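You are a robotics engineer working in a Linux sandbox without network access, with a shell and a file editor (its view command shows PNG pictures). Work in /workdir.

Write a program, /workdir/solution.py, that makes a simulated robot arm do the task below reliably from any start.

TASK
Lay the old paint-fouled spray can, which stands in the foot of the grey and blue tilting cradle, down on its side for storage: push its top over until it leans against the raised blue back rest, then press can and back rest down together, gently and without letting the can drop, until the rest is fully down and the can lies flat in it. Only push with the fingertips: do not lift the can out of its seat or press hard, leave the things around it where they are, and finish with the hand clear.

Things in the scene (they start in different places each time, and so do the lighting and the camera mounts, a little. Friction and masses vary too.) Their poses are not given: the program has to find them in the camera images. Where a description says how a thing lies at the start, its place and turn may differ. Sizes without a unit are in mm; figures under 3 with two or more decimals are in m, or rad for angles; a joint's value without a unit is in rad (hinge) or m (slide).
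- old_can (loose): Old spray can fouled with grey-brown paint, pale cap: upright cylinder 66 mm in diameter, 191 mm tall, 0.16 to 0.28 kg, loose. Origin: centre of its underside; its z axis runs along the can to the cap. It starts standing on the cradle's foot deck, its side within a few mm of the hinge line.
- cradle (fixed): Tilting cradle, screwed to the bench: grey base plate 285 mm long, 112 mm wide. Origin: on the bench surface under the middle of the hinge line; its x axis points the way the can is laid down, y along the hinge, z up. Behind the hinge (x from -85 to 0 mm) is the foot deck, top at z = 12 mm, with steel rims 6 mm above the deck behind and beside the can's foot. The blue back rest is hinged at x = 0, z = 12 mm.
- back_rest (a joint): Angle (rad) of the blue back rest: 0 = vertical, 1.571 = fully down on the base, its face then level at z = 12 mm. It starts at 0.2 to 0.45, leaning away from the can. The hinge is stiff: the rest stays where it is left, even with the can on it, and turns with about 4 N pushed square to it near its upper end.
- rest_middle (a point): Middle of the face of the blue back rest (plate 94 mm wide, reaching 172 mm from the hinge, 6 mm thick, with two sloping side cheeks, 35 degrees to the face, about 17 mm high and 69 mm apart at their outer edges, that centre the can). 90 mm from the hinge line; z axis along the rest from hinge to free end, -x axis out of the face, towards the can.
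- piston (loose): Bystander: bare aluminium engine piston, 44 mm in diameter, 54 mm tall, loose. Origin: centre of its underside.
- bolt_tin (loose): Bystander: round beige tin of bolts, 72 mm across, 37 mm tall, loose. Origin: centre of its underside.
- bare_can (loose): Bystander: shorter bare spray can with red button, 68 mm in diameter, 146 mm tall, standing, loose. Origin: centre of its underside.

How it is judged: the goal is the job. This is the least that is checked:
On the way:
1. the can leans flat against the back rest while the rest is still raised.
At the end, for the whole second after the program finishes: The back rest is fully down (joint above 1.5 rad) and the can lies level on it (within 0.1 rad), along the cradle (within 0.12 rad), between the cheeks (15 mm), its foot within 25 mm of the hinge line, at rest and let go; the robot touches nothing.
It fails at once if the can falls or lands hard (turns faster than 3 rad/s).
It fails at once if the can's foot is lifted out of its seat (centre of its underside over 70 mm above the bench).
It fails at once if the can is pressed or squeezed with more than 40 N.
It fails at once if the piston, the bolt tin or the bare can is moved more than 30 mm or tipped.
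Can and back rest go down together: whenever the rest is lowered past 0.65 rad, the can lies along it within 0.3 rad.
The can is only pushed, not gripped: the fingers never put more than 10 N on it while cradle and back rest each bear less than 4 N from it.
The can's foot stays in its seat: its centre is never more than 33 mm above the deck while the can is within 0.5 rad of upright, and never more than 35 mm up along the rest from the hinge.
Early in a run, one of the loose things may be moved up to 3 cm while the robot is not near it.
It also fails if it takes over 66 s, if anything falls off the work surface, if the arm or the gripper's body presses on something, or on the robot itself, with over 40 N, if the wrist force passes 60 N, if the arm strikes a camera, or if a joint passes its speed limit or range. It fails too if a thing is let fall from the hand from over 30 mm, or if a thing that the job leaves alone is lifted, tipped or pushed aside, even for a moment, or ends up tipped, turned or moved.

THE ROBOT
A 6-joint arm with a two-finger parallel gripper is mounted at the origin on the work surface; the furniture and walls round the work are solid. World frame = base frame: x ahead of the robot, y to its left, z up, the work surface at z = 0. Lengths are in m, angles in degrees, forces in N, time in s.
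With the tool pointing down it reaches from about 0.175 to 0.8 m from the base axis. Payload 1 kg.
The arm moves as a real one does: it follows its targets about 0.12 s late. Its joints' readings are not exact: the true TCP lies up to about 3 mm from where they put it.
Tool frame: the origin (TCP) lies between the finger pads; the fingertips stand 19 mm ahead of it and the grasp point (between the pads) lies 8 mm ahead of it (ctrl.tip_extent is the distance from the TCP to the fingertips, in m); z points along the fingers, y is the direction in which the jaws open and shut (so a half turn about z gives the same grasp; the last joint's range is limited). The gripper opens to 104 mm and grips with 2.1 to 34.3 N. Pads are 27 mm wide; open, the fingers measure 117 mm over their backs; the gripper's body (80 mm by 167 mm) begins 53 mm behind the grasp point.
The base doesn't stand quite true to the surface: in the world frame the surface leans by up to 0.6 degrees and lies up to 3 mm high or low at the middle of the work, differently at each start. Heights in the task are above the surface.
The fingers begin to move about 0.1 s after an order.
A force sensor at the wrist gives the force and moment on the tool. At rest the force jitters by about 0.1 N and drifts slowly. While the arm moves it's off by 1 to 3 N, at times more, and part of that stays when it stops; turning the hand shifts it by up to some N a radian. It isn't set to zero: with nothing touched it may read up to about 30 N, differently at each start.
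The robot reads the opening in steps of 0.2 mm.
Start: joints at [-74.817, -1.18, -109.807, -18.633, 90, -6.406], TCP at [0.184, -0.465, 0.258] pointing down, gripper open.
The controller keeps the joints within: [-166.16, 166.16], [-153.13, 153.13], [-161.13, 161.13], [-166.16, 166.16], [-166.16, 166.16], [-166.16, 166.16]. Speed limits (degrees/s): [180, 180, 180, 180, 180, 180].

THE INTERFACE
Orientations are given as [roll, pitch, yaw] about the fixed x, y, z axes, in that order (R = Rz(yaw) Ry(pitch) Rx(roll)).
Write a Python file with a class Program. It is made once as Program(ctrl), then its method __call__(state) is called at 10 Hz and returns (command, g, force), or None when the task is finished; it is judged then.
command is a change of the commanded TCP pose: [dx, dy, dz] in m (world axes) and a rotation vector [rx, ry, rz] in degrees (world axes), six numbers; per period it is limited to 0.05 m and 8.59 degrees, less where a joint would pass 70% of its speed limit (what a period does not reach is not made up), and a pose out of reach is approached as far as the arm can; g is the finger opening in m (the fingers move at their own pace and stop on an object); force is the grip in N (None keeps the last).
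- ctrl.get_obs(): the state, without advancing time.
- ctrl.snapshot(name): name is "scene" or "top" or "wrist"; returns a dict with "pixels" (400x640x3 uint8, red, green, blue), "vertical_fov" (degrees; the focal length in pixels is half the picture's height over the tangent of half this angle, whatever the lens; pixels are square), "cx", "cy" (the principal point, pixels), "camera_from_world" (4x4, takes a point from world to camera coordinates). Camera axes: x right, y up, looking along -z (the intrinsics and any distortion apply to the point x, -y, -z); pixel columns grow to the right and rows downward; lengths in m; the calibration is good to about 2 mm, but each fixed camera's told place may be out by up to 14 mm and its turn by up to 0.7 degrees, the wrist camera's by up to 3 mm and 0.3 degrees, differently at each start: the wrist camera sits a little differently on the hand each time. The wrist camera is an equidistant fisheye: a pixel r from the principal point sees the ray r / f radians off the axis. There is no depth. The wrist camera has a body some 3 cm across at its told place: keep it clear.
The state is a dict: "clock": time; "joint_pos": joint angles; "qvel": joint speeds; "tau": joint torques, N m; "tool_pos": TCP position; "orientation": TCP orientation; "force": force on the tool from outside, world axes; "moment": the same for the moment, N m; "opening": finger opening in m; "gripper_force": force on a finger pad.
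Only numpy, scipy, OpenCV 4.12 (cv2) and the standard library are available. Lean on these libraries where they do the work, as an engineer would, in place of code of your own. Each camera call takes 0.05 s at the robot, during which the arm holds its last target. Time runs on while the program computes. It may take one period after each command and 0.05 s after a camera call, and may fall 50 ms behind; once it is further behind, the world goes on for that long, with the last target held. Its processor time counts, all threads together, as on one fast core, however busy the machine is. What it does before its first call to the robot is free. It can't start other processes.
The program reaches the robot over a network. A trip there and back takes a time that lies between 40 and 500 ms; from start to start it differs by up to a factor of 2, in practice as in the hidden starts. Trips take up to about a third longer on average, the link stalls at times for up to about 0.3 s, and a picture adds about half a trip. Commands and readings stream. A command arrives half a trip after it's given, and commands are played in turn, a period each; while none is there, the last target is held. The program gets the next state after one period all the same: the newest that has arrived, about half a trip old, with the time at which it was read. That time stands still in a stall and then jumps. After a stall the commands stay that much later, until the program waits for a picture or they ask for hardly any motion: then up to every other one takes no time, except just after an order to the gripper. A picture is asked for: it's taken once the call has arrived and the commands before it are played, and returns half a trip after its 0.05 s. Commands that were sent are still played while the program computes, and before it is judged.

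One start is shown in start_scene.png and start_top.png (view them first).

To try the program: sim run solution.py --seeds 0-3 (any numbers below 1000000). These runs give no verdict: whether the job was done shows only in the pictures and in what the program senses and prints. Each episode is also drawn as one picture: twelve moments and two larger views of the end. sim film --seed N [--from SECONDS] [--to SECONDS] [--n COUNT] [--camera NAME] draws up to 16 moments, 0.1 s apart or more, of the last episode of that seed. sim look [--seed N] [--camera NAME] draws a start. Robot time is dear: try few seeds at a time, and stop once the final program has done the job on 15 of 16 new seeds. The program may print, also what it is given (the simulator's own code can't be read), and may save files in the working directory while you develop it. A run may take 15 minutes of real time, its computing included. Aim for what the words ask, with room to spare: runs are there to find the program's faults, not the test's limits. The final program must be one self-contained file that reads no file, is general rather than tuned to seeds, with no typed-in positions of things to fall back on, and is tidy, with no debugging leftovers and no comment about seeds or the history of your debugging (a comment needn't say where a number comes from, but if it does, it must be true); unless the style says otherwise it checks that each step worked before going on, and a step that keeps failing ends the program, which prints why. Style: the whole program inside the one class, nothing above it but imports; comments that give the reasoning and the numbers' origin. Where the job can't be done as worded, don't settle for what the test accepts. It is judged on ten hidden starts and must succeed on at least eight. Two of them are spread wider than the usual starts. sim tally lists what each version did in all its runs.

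View /workdir/start_scene.png

View /workdir/start_top.png

```bash
cd /workdir; ls -la; sim --help; sim run --help; sim look --help; sim film --help; nproc; python3 -c "import matplotlib, PIL"
```

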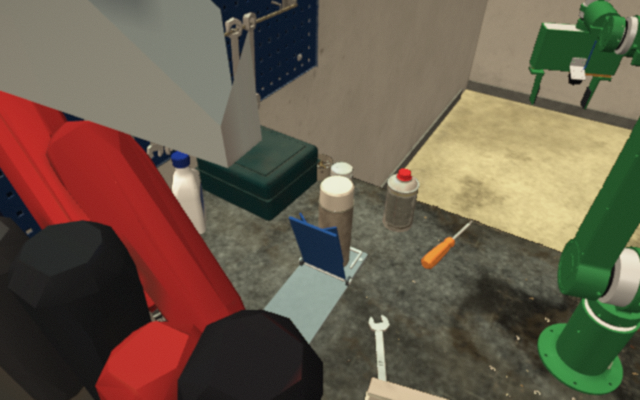

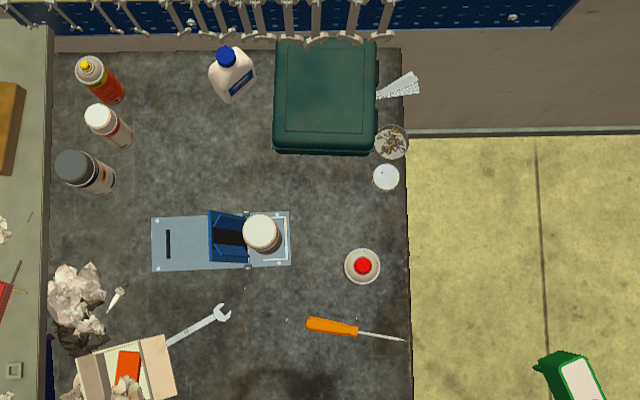

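```text
total 748
drwxr-xr-x  3 agent agent   4096 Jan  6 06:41 .
drwxr-xr-x 23 root  root    4096 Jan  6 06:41 ..
drwxr-xr-x  2 agent agent   4096 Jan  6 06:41 pics
-rw-r--r--  1 agent agent 341988 Jan  1  1970 start_scene.png
-rw-r--r--  1 agent agent 408677 Jan  1  1970 start_top.png
usage: sim [-h] {run,look,film,tally} ...

positional arguments:
  {run,look,film,tally}

options:
  -h, --help            show this help message and exit
usage: sim run [-h] [--seeds SEEDS] [--film] program

positional arguments:
  program

options:
  -h, --help     show this help message and exit
  --seeds SEEDS
  --film
usage: sim look [-h] [--seed SEED] [--camera CAMERA]

options:
  -h, --help       show this help message and exit
  --seed SEED
  --camera CAMERA
usage: sim film [-h] [--seed SEED] [--from START] [--to STOP] [--n N]
                [--camera CAMERA]

options:
  -h, --help       show this help message and exit
  --seed SEED
  --from START
  --to STOP
  --n N
  --camera CAMERA
4
Traceback (most recent call last):
  File "<string>", line 1, in <module>
    import matplotlib, PIL
ModuleNotFoundError: No module named 'matplotlib'
```

```bash
cd /workdir; for s in 0 1 2 3 4 5 6 7; do sim look --seed $s --camera top; done; sim look --seed 0 --camera wrist;  sim look --seed 0; ls pics; sim tally; python3 -c "import cv2,scipy,sys;print(cv2.__version__,scipy.__version__,sys.version)"
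```

```text
picture: /workdir/pics/look_1.png
picture: /workdir/pics/look_2.png
picture: /workdir/pics/look_3.png
picture: /workdir/pics/look_4.png
picture: /workdir/pics/look_5.png
picture: /workdir/pics/look_6.png
picture: /workdir/pics/look_7.png
picture: /workdir/pics/look_8.png
picture: /workdir/pics/look_9.png
picture: /workdir/pics/look_10.png
look_1.png
look_10.png
look_2.png
look_3.png
look_4.png
look_5.png
look_6.png
look_7.png
look_8.png
look_9.png
no runs yet
4.12.0 1.16.1 3.13.15 (main, Aug  5 2026, 12:25:43) [GCC 15.3.0]
```

```bash
cd /workdir; python3 -c "
import cv2,numpy as np
im=[cv2.imread(f'pics/look_{i}.png') for i in range(1,11)]
print([i.shape for i in im])
im=[cv2.resize(i,(640,400)) for i in im[:9]]
cv2.imwrite('m.png',np.vstack([np.hstack(im[i:i+3]) for i in (0,3,6)]))"
```

View /workdir/m.png

View /workdir/pics/look_10.png

```text
[(400, 640, 3), (400, 640, 3), (400, 640, 3), (400, 640, 3), (400, 640, 3), (400, 640, 3), (400, 640, 3), (400, 640, 3), (400, 640, 3), (400, 640, 3)]
```

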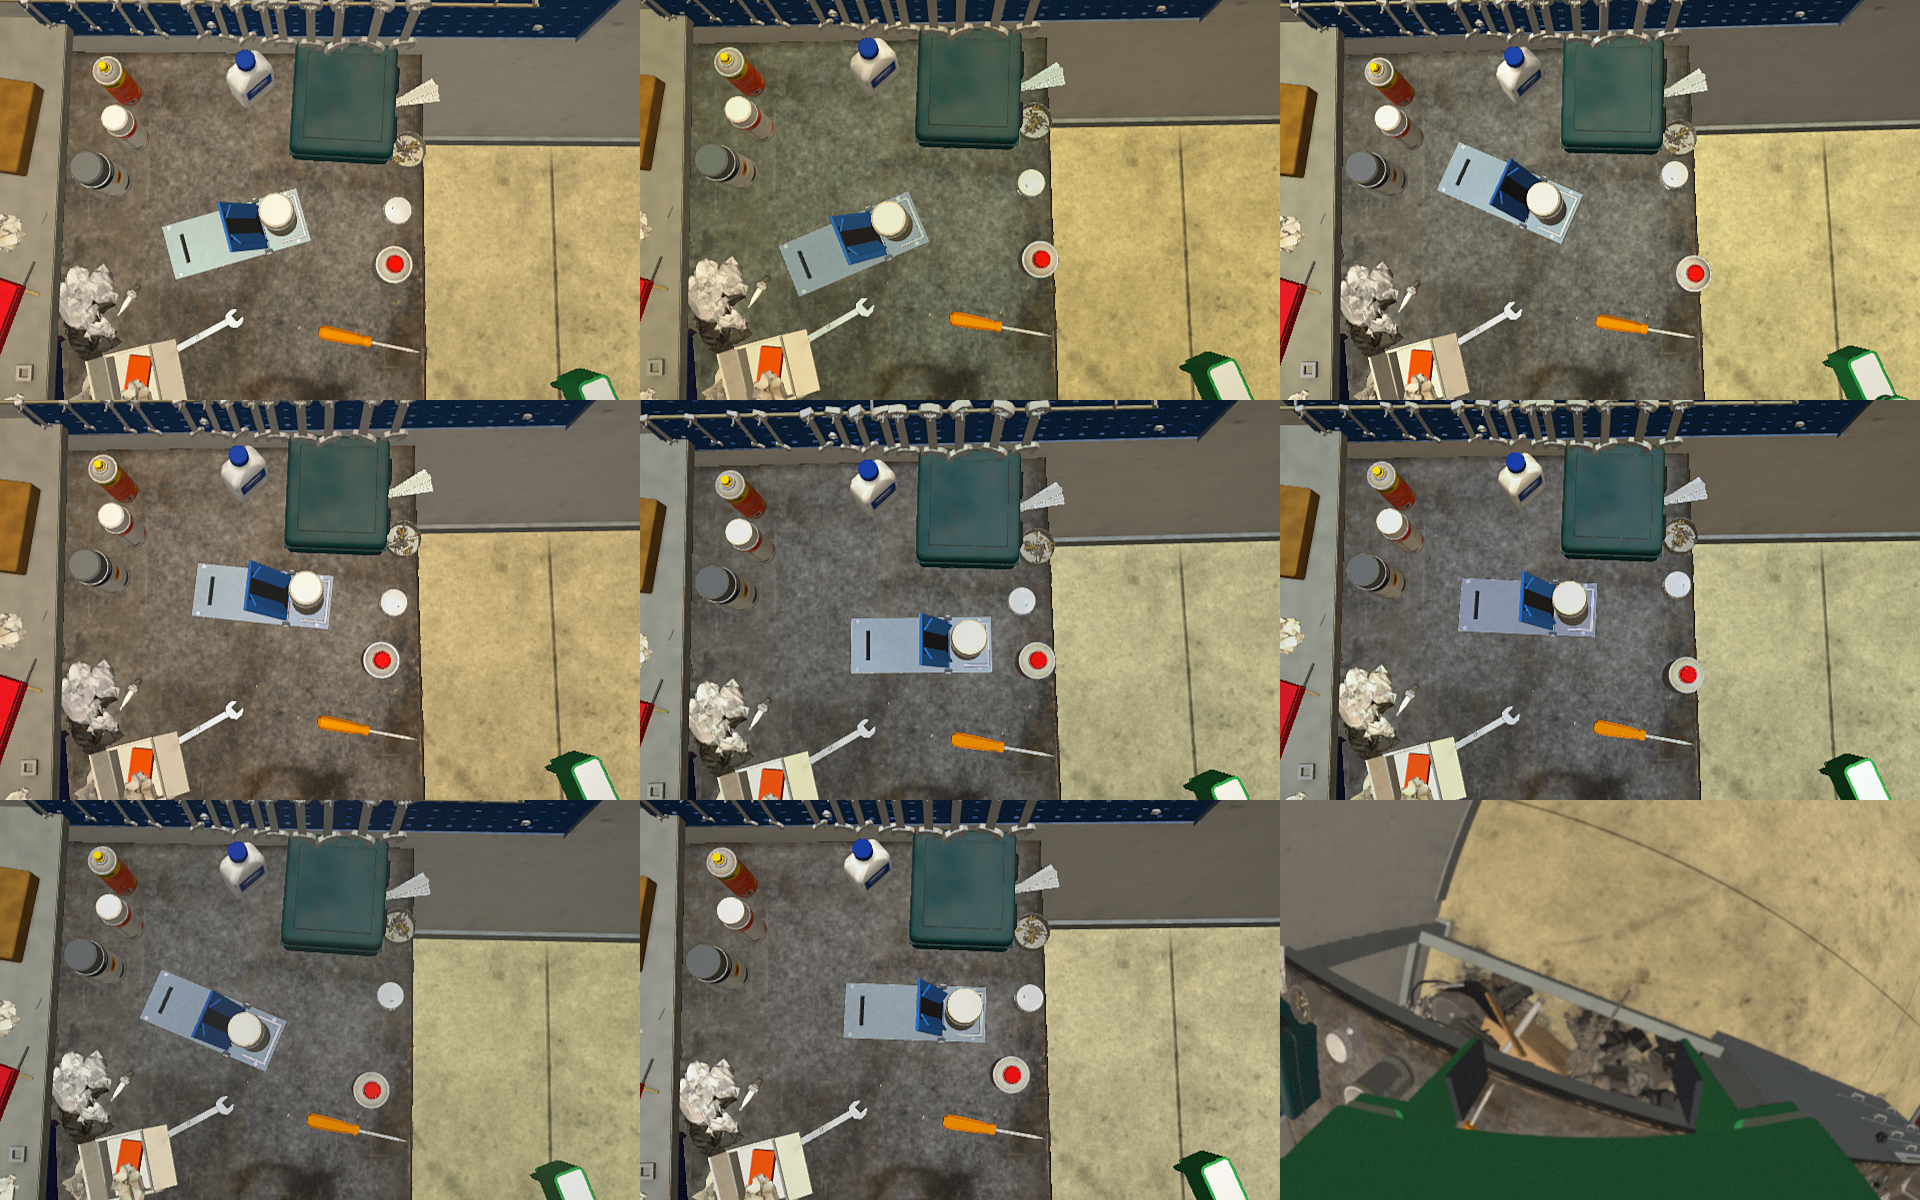

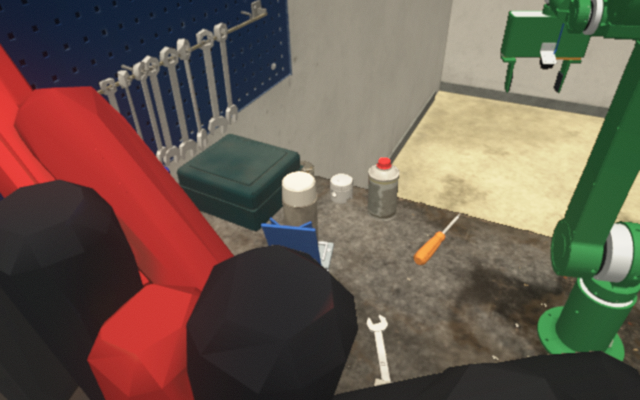

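```bash
cd /workdir; mkdir -p d; cat > g0.py <<'E'
import numpy as np, pickle, time
class Program:
    def __init__(s,ctrl):
        s.c=ctrl
    def __call__(s,st):
        np.set_printoptions(precision=4,suppress=True)
        d={n:s.c.snapshot(n) for n in ('top','scene','wrist')}
        d['st']=st
        print(st, s.c.tip_extent, [a for a in dir(s.c) if a[0]!='_'])
        for n in ('top','scene','wrist'):
            print(n,{k:v for k,v in d[n].items() if k not in('pixels','camera_from_world')}); print(np.linalg.inv(d[n]['camera_from_world']))
        pickle.dump(d,open(f'/workdir/d/g0_{time.time():.0f}.pkl','wb'))
        return None
E
sim run g0.py --seeds 0; ls d pics
```

```text
seed 0: ran (2.37 s)
  peaks (forces smoothed over 0.04 s; joint_speed as a share of its limit): {'wrist_N': 0.01, 'joint_speed': 0.0}
  printed:
    {'clock': 0.0, 'joint_pos': array([ -74.6977,   -1.0987, -109.8095,  -18.3388,   90.0597,   -6.4093]), 'qvel': array([ 0.0569, -0.0277, -0.0746, -0.0253, -0.0742, -0.0121]), 'tau': array([-0.0099, -8.4179, 10.1577, -1.8653, -0.004 ,  0.0052]), 'tool_pos': array([ 0.1849, -0.4636,  0.256 ]), 'orientation': array([-179.8992,    0.363 ,  -68.2882]), 'force': array([  8.386 ,  16.1558, -27.0634]), 'moment': array([ 0.5156, -0.0273,  0.1441]), 'gripper_force': 0.0, 'opening': 0.103812} 0.019 ['PlanningError', 'get_obs', 'snapshot', 'tip_extent']
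    top {'vertical_fov': 32.62709684345906, 'cx': 314.67286782381086, 'cy': 202.93179292371354}
    [[-0.003   0.993  -0.1177  0.3992]
     [-1.     -0.0035 -0.0039 -0.0453]
     [-0.0043  0.1177  0.993   1.3976]
     [ 0.      0.      0.      1.    ]]
    scene {'vertical_fov': 47.80372091398699, 'cx': 321.83112546544464, 'cy': 201.2057329098646}
    [[-0.9006  0.2553 -0.3519  0.1743]
     [-0.4342 -0.5673  0.6997  0.6   ]
     [-0.021   0.783   0.6217  0.684 ]
     [ 0.      0.      0.      1.    ]]
    wrist {'vertical_fov': 65.70646984690485, 'cx': 324.2807625056572, 'cy': 198.04171683826533}
    [[-0.9292  0.3532  0.109   0.1986]
     [-0.3697 -0.8874 -0.2755 -0.5426]
     [-0.0005 -0.2963  0.9551  0.3853]
     [ 0.      0.      0.      1.    ]]
1 run
d:
g0_1799217824.pkl

pics:
look_1.png
look_10.png
look_2.png
look_3.png
look_4.png
look_5.png
look_6.png
look_7.png
look_8.png
look_9.png
```

```bash
cd /workdir; cat > g1.py <<'E'
import numpy as np, pickle, time, cv2
from scipy.spatial.transform import Rotation as Rot
class Program:
    def __init__(s,ctrl):
        s.c=ctrl; s.gen=s.run(); s.g=0.104
    def __call__(s,st):
        s.st=st
        return next(s.gen,None)
    def move(s,p,R,v=0.25,w=50):
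        p=np.array(p);p0,R0=s.p,s.R
        rv=(R*R0.inv()).as_rotvec()
        n=int(np.ceil(15*max(np.linalg.norm(p-p0)/v,np.degrees(np.linalg.norm(rv))/w,0.3)))
        u=np.linspace(0,1,n+1);u=u*u*(3-2*u)
        for d in np.diff(u):
            yield np.r_[(p-p0)*d,np.degrees(rv*d)],s.g,None
        s.p,s.R=p,R
    def wait(s,n):
        for i in range(n): yield np.zeros(6),s.g,None
    def run(s):
        np.set_printoptions(precision=4,suppress=True)
        s.p=s.st['tool_pos'].copy(); s.R=Rot.from_euler('xyz',s.st['orientation'],degrees=True)
        out=[(s.c.snapshot('top'),s.st)]
        for p,yaw,tilt in [((0.46,-0.05,0.30),-90,0),((0.46,0.10,0.30),-90,0),((0.46,0.22,0.30),-90,0),((0.42,0.13,0.30),-150,0),((0.52,0.13,0.30),-60,0),((0.52,0.13,0.30),0,0),((0.46,-0.02,0.26),-90,35)]:
            R=Rot.from_euler('x',tilt,degrees=True)*Rot.from_euler('xyz',[180,0,yaw],degrees=True)
            if tilt: s.g=0.014
            yield from s.move(p,R)
            yield from s.wait(10)
            im=s.c.snapshot('wrist')
            yield from s.wait(1)
            st=s.st
            Rm=Rot.from_euler('xyz',st['orientation'],degrees=True)
            T=np.linalg.inv(im['camera_from_world'])
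            print(round(st['clock'],2),st['tool_pos']-s.p,np.degrees((Rm*R.inv()).as_rotvec()),st['joint_pos'].round(0),st['force'].round(1),Rm.inv().apply(T[:3,3]-st['tool_pos']))
            out.append((im,st))
        out.append((s.c.snapshot('scene'),st))
        pickle.dump(out,open(f'/workdir/d/g1_{time.time():.0f}.pkl','wb'))
E
sim run g1.py --seeds 0-1; python3 -c "
import cv2,numpy as np,pickle,glob
for k,f in enumerate(sorted(glob.glob('d/g1*'))):
    im=[d[0]['pixels'][...,::-1] for d in pickle.load(open(f,'rb'))]
    cv2.imwrite(f'm{k}.png',np.vstack([np.hstack(im[i:i+3]) for i in (0,3,6)]))"; ls d
```

View /workdir/m0.png

```text
seed 0: ran (26.62 s)
  peaks (forces smoothed over 0.04 s; joint_speed as a share of its limit): {'wrist_N': 1.18, 'joint_speed': 0.28}
  printed:
    4.72 [-0.0009 -0.0013  0.0015] [-0.3725  0.105  -0.119 ] [ -13.   -9. -110.  -11.   90.   77.] [  8.4  16.3 -27.4] [ 0.0776  0.0162 -0.1298]
    7.19 [-0.0009 -0.0012  0.0015] [-0.3732  0.1011 -0.1099] [   5.   -8. -109.  -11.   90.   96.] [  8.6  16.4 -27. ] [ 0.0775  0.0162 -0.1298]
    9.45 [-0.001  -0.0013  0.0015] [-0.3742  0.1057 -0.1139] [  19.   -2. -103.  -11.   90.  109.] [  8.5  16.  -27.3] [ 0.0776  0.0162 -0.1298]
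    12.87 [-0.0011 -0.0006  0.0016] [-0.1334  0.3643 -0.0135] [  10.  -13. -113.   -9.   90.  160.] [  9.   15.4 -27.2] [ 0.0776  0.0162 -0.1298]
    17.16 [-0.0009 -0.0013  0.0015] [-0.3745 -0.0961 -0.1209] [  8.   3. -99. -11.  90.  68.] [  7.9  16.5 -27.1] [ 0.0776  0.0162 -0.1298]
    20.43 [-0.0009 -0.0013  0.0015] [-0.1001 -0.3677 -0.1094] [  8.   2. -99. -12.  90.   8.] [  7.4  15.9 -27.4] [ 0.0776  0.0162 -0.1298]
    24.86 [-0.0009 -0.0013  0.0016] [-0.3557  0.1459 -0.0523] [ -22.   -5. -111.   -2.  122.   64.] [  8.8  16.1 -26.6] [ 0.0776  0.0162 -0.1298]
seed 1: ran (26.02 s)
  peaks (forces smoothed over 0.04 s; joint_speed as a share of its limit): {'wrist_N': 1.13, 'joint_speed': 0.28}
  printed:
    4.72 [ 0.0018 -0.0015  0.0027] [-0.5142 -0.0366  0.1064] [ -13.   -9. -110.  -11.   90.   77.] [  1.9 -14.9  -7.4] [ 0.0776  0.0163 -0.1298]
    7.12 [ 0.0018 -0.0015  0.0027] [-0.5146 -0.0416  0.1115] [   5.   -8. -108.  -11.   89.   95.] [  2.1 -15.1  -6.9] [ 0.0775  0.0162 -0.1298]
    9.32 [ 0.0018 -0.0014  0.0027] [-0.5161 -0.0433  0.1285] [  19.   -1. -102.  -11.   89.  109.] [  2.  -15.1  -6.9] [ 0.0776  0.0162 -0.1298]
    12.62 [ 0.0016 -0.0008  0.0028] [-0.2972  0.4165  0.2076] [  10.  -13. -113.   -9.   90.  160.] [  1.9 -15.3  -6.8] [ 0.0776  0.0162 -0.1298]
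    16.82 [ 0.0018 -0.0016  0.0027] [-0.424  -0.291   0.1127] [  8.   3. -98. -12.  90.  68.] [  1.9 -15.3  -7. ] [ 0.0776  0.0162 -0.1298]
    20.04 [ 0.0018 -0.0015  0.0027] [ 0.0422 -0.5152  0.1233] [  8.   3. -99. -12.  90.   8.] [  2.7 -15.2  -6.8] [ 0.0776  0.0162 -0.1298]
    24.35 [ 0.0018 -0.0016  0.0027] [-0.5126 -0.0946  0.063 ] [ -22.   -4. -111.   -2.  122.   64.] [  2.6 -15.4  -7. ] [ 0.0776  0.0162 -0.1298]
seed 0 drawn, picture: /workdir/pics/film_3_0.png
seed 1 drawn, picture: /workdir/pics/film_3_1.png
2 run
g0_1799217824.pkl
g1_1799217909.pkl
```

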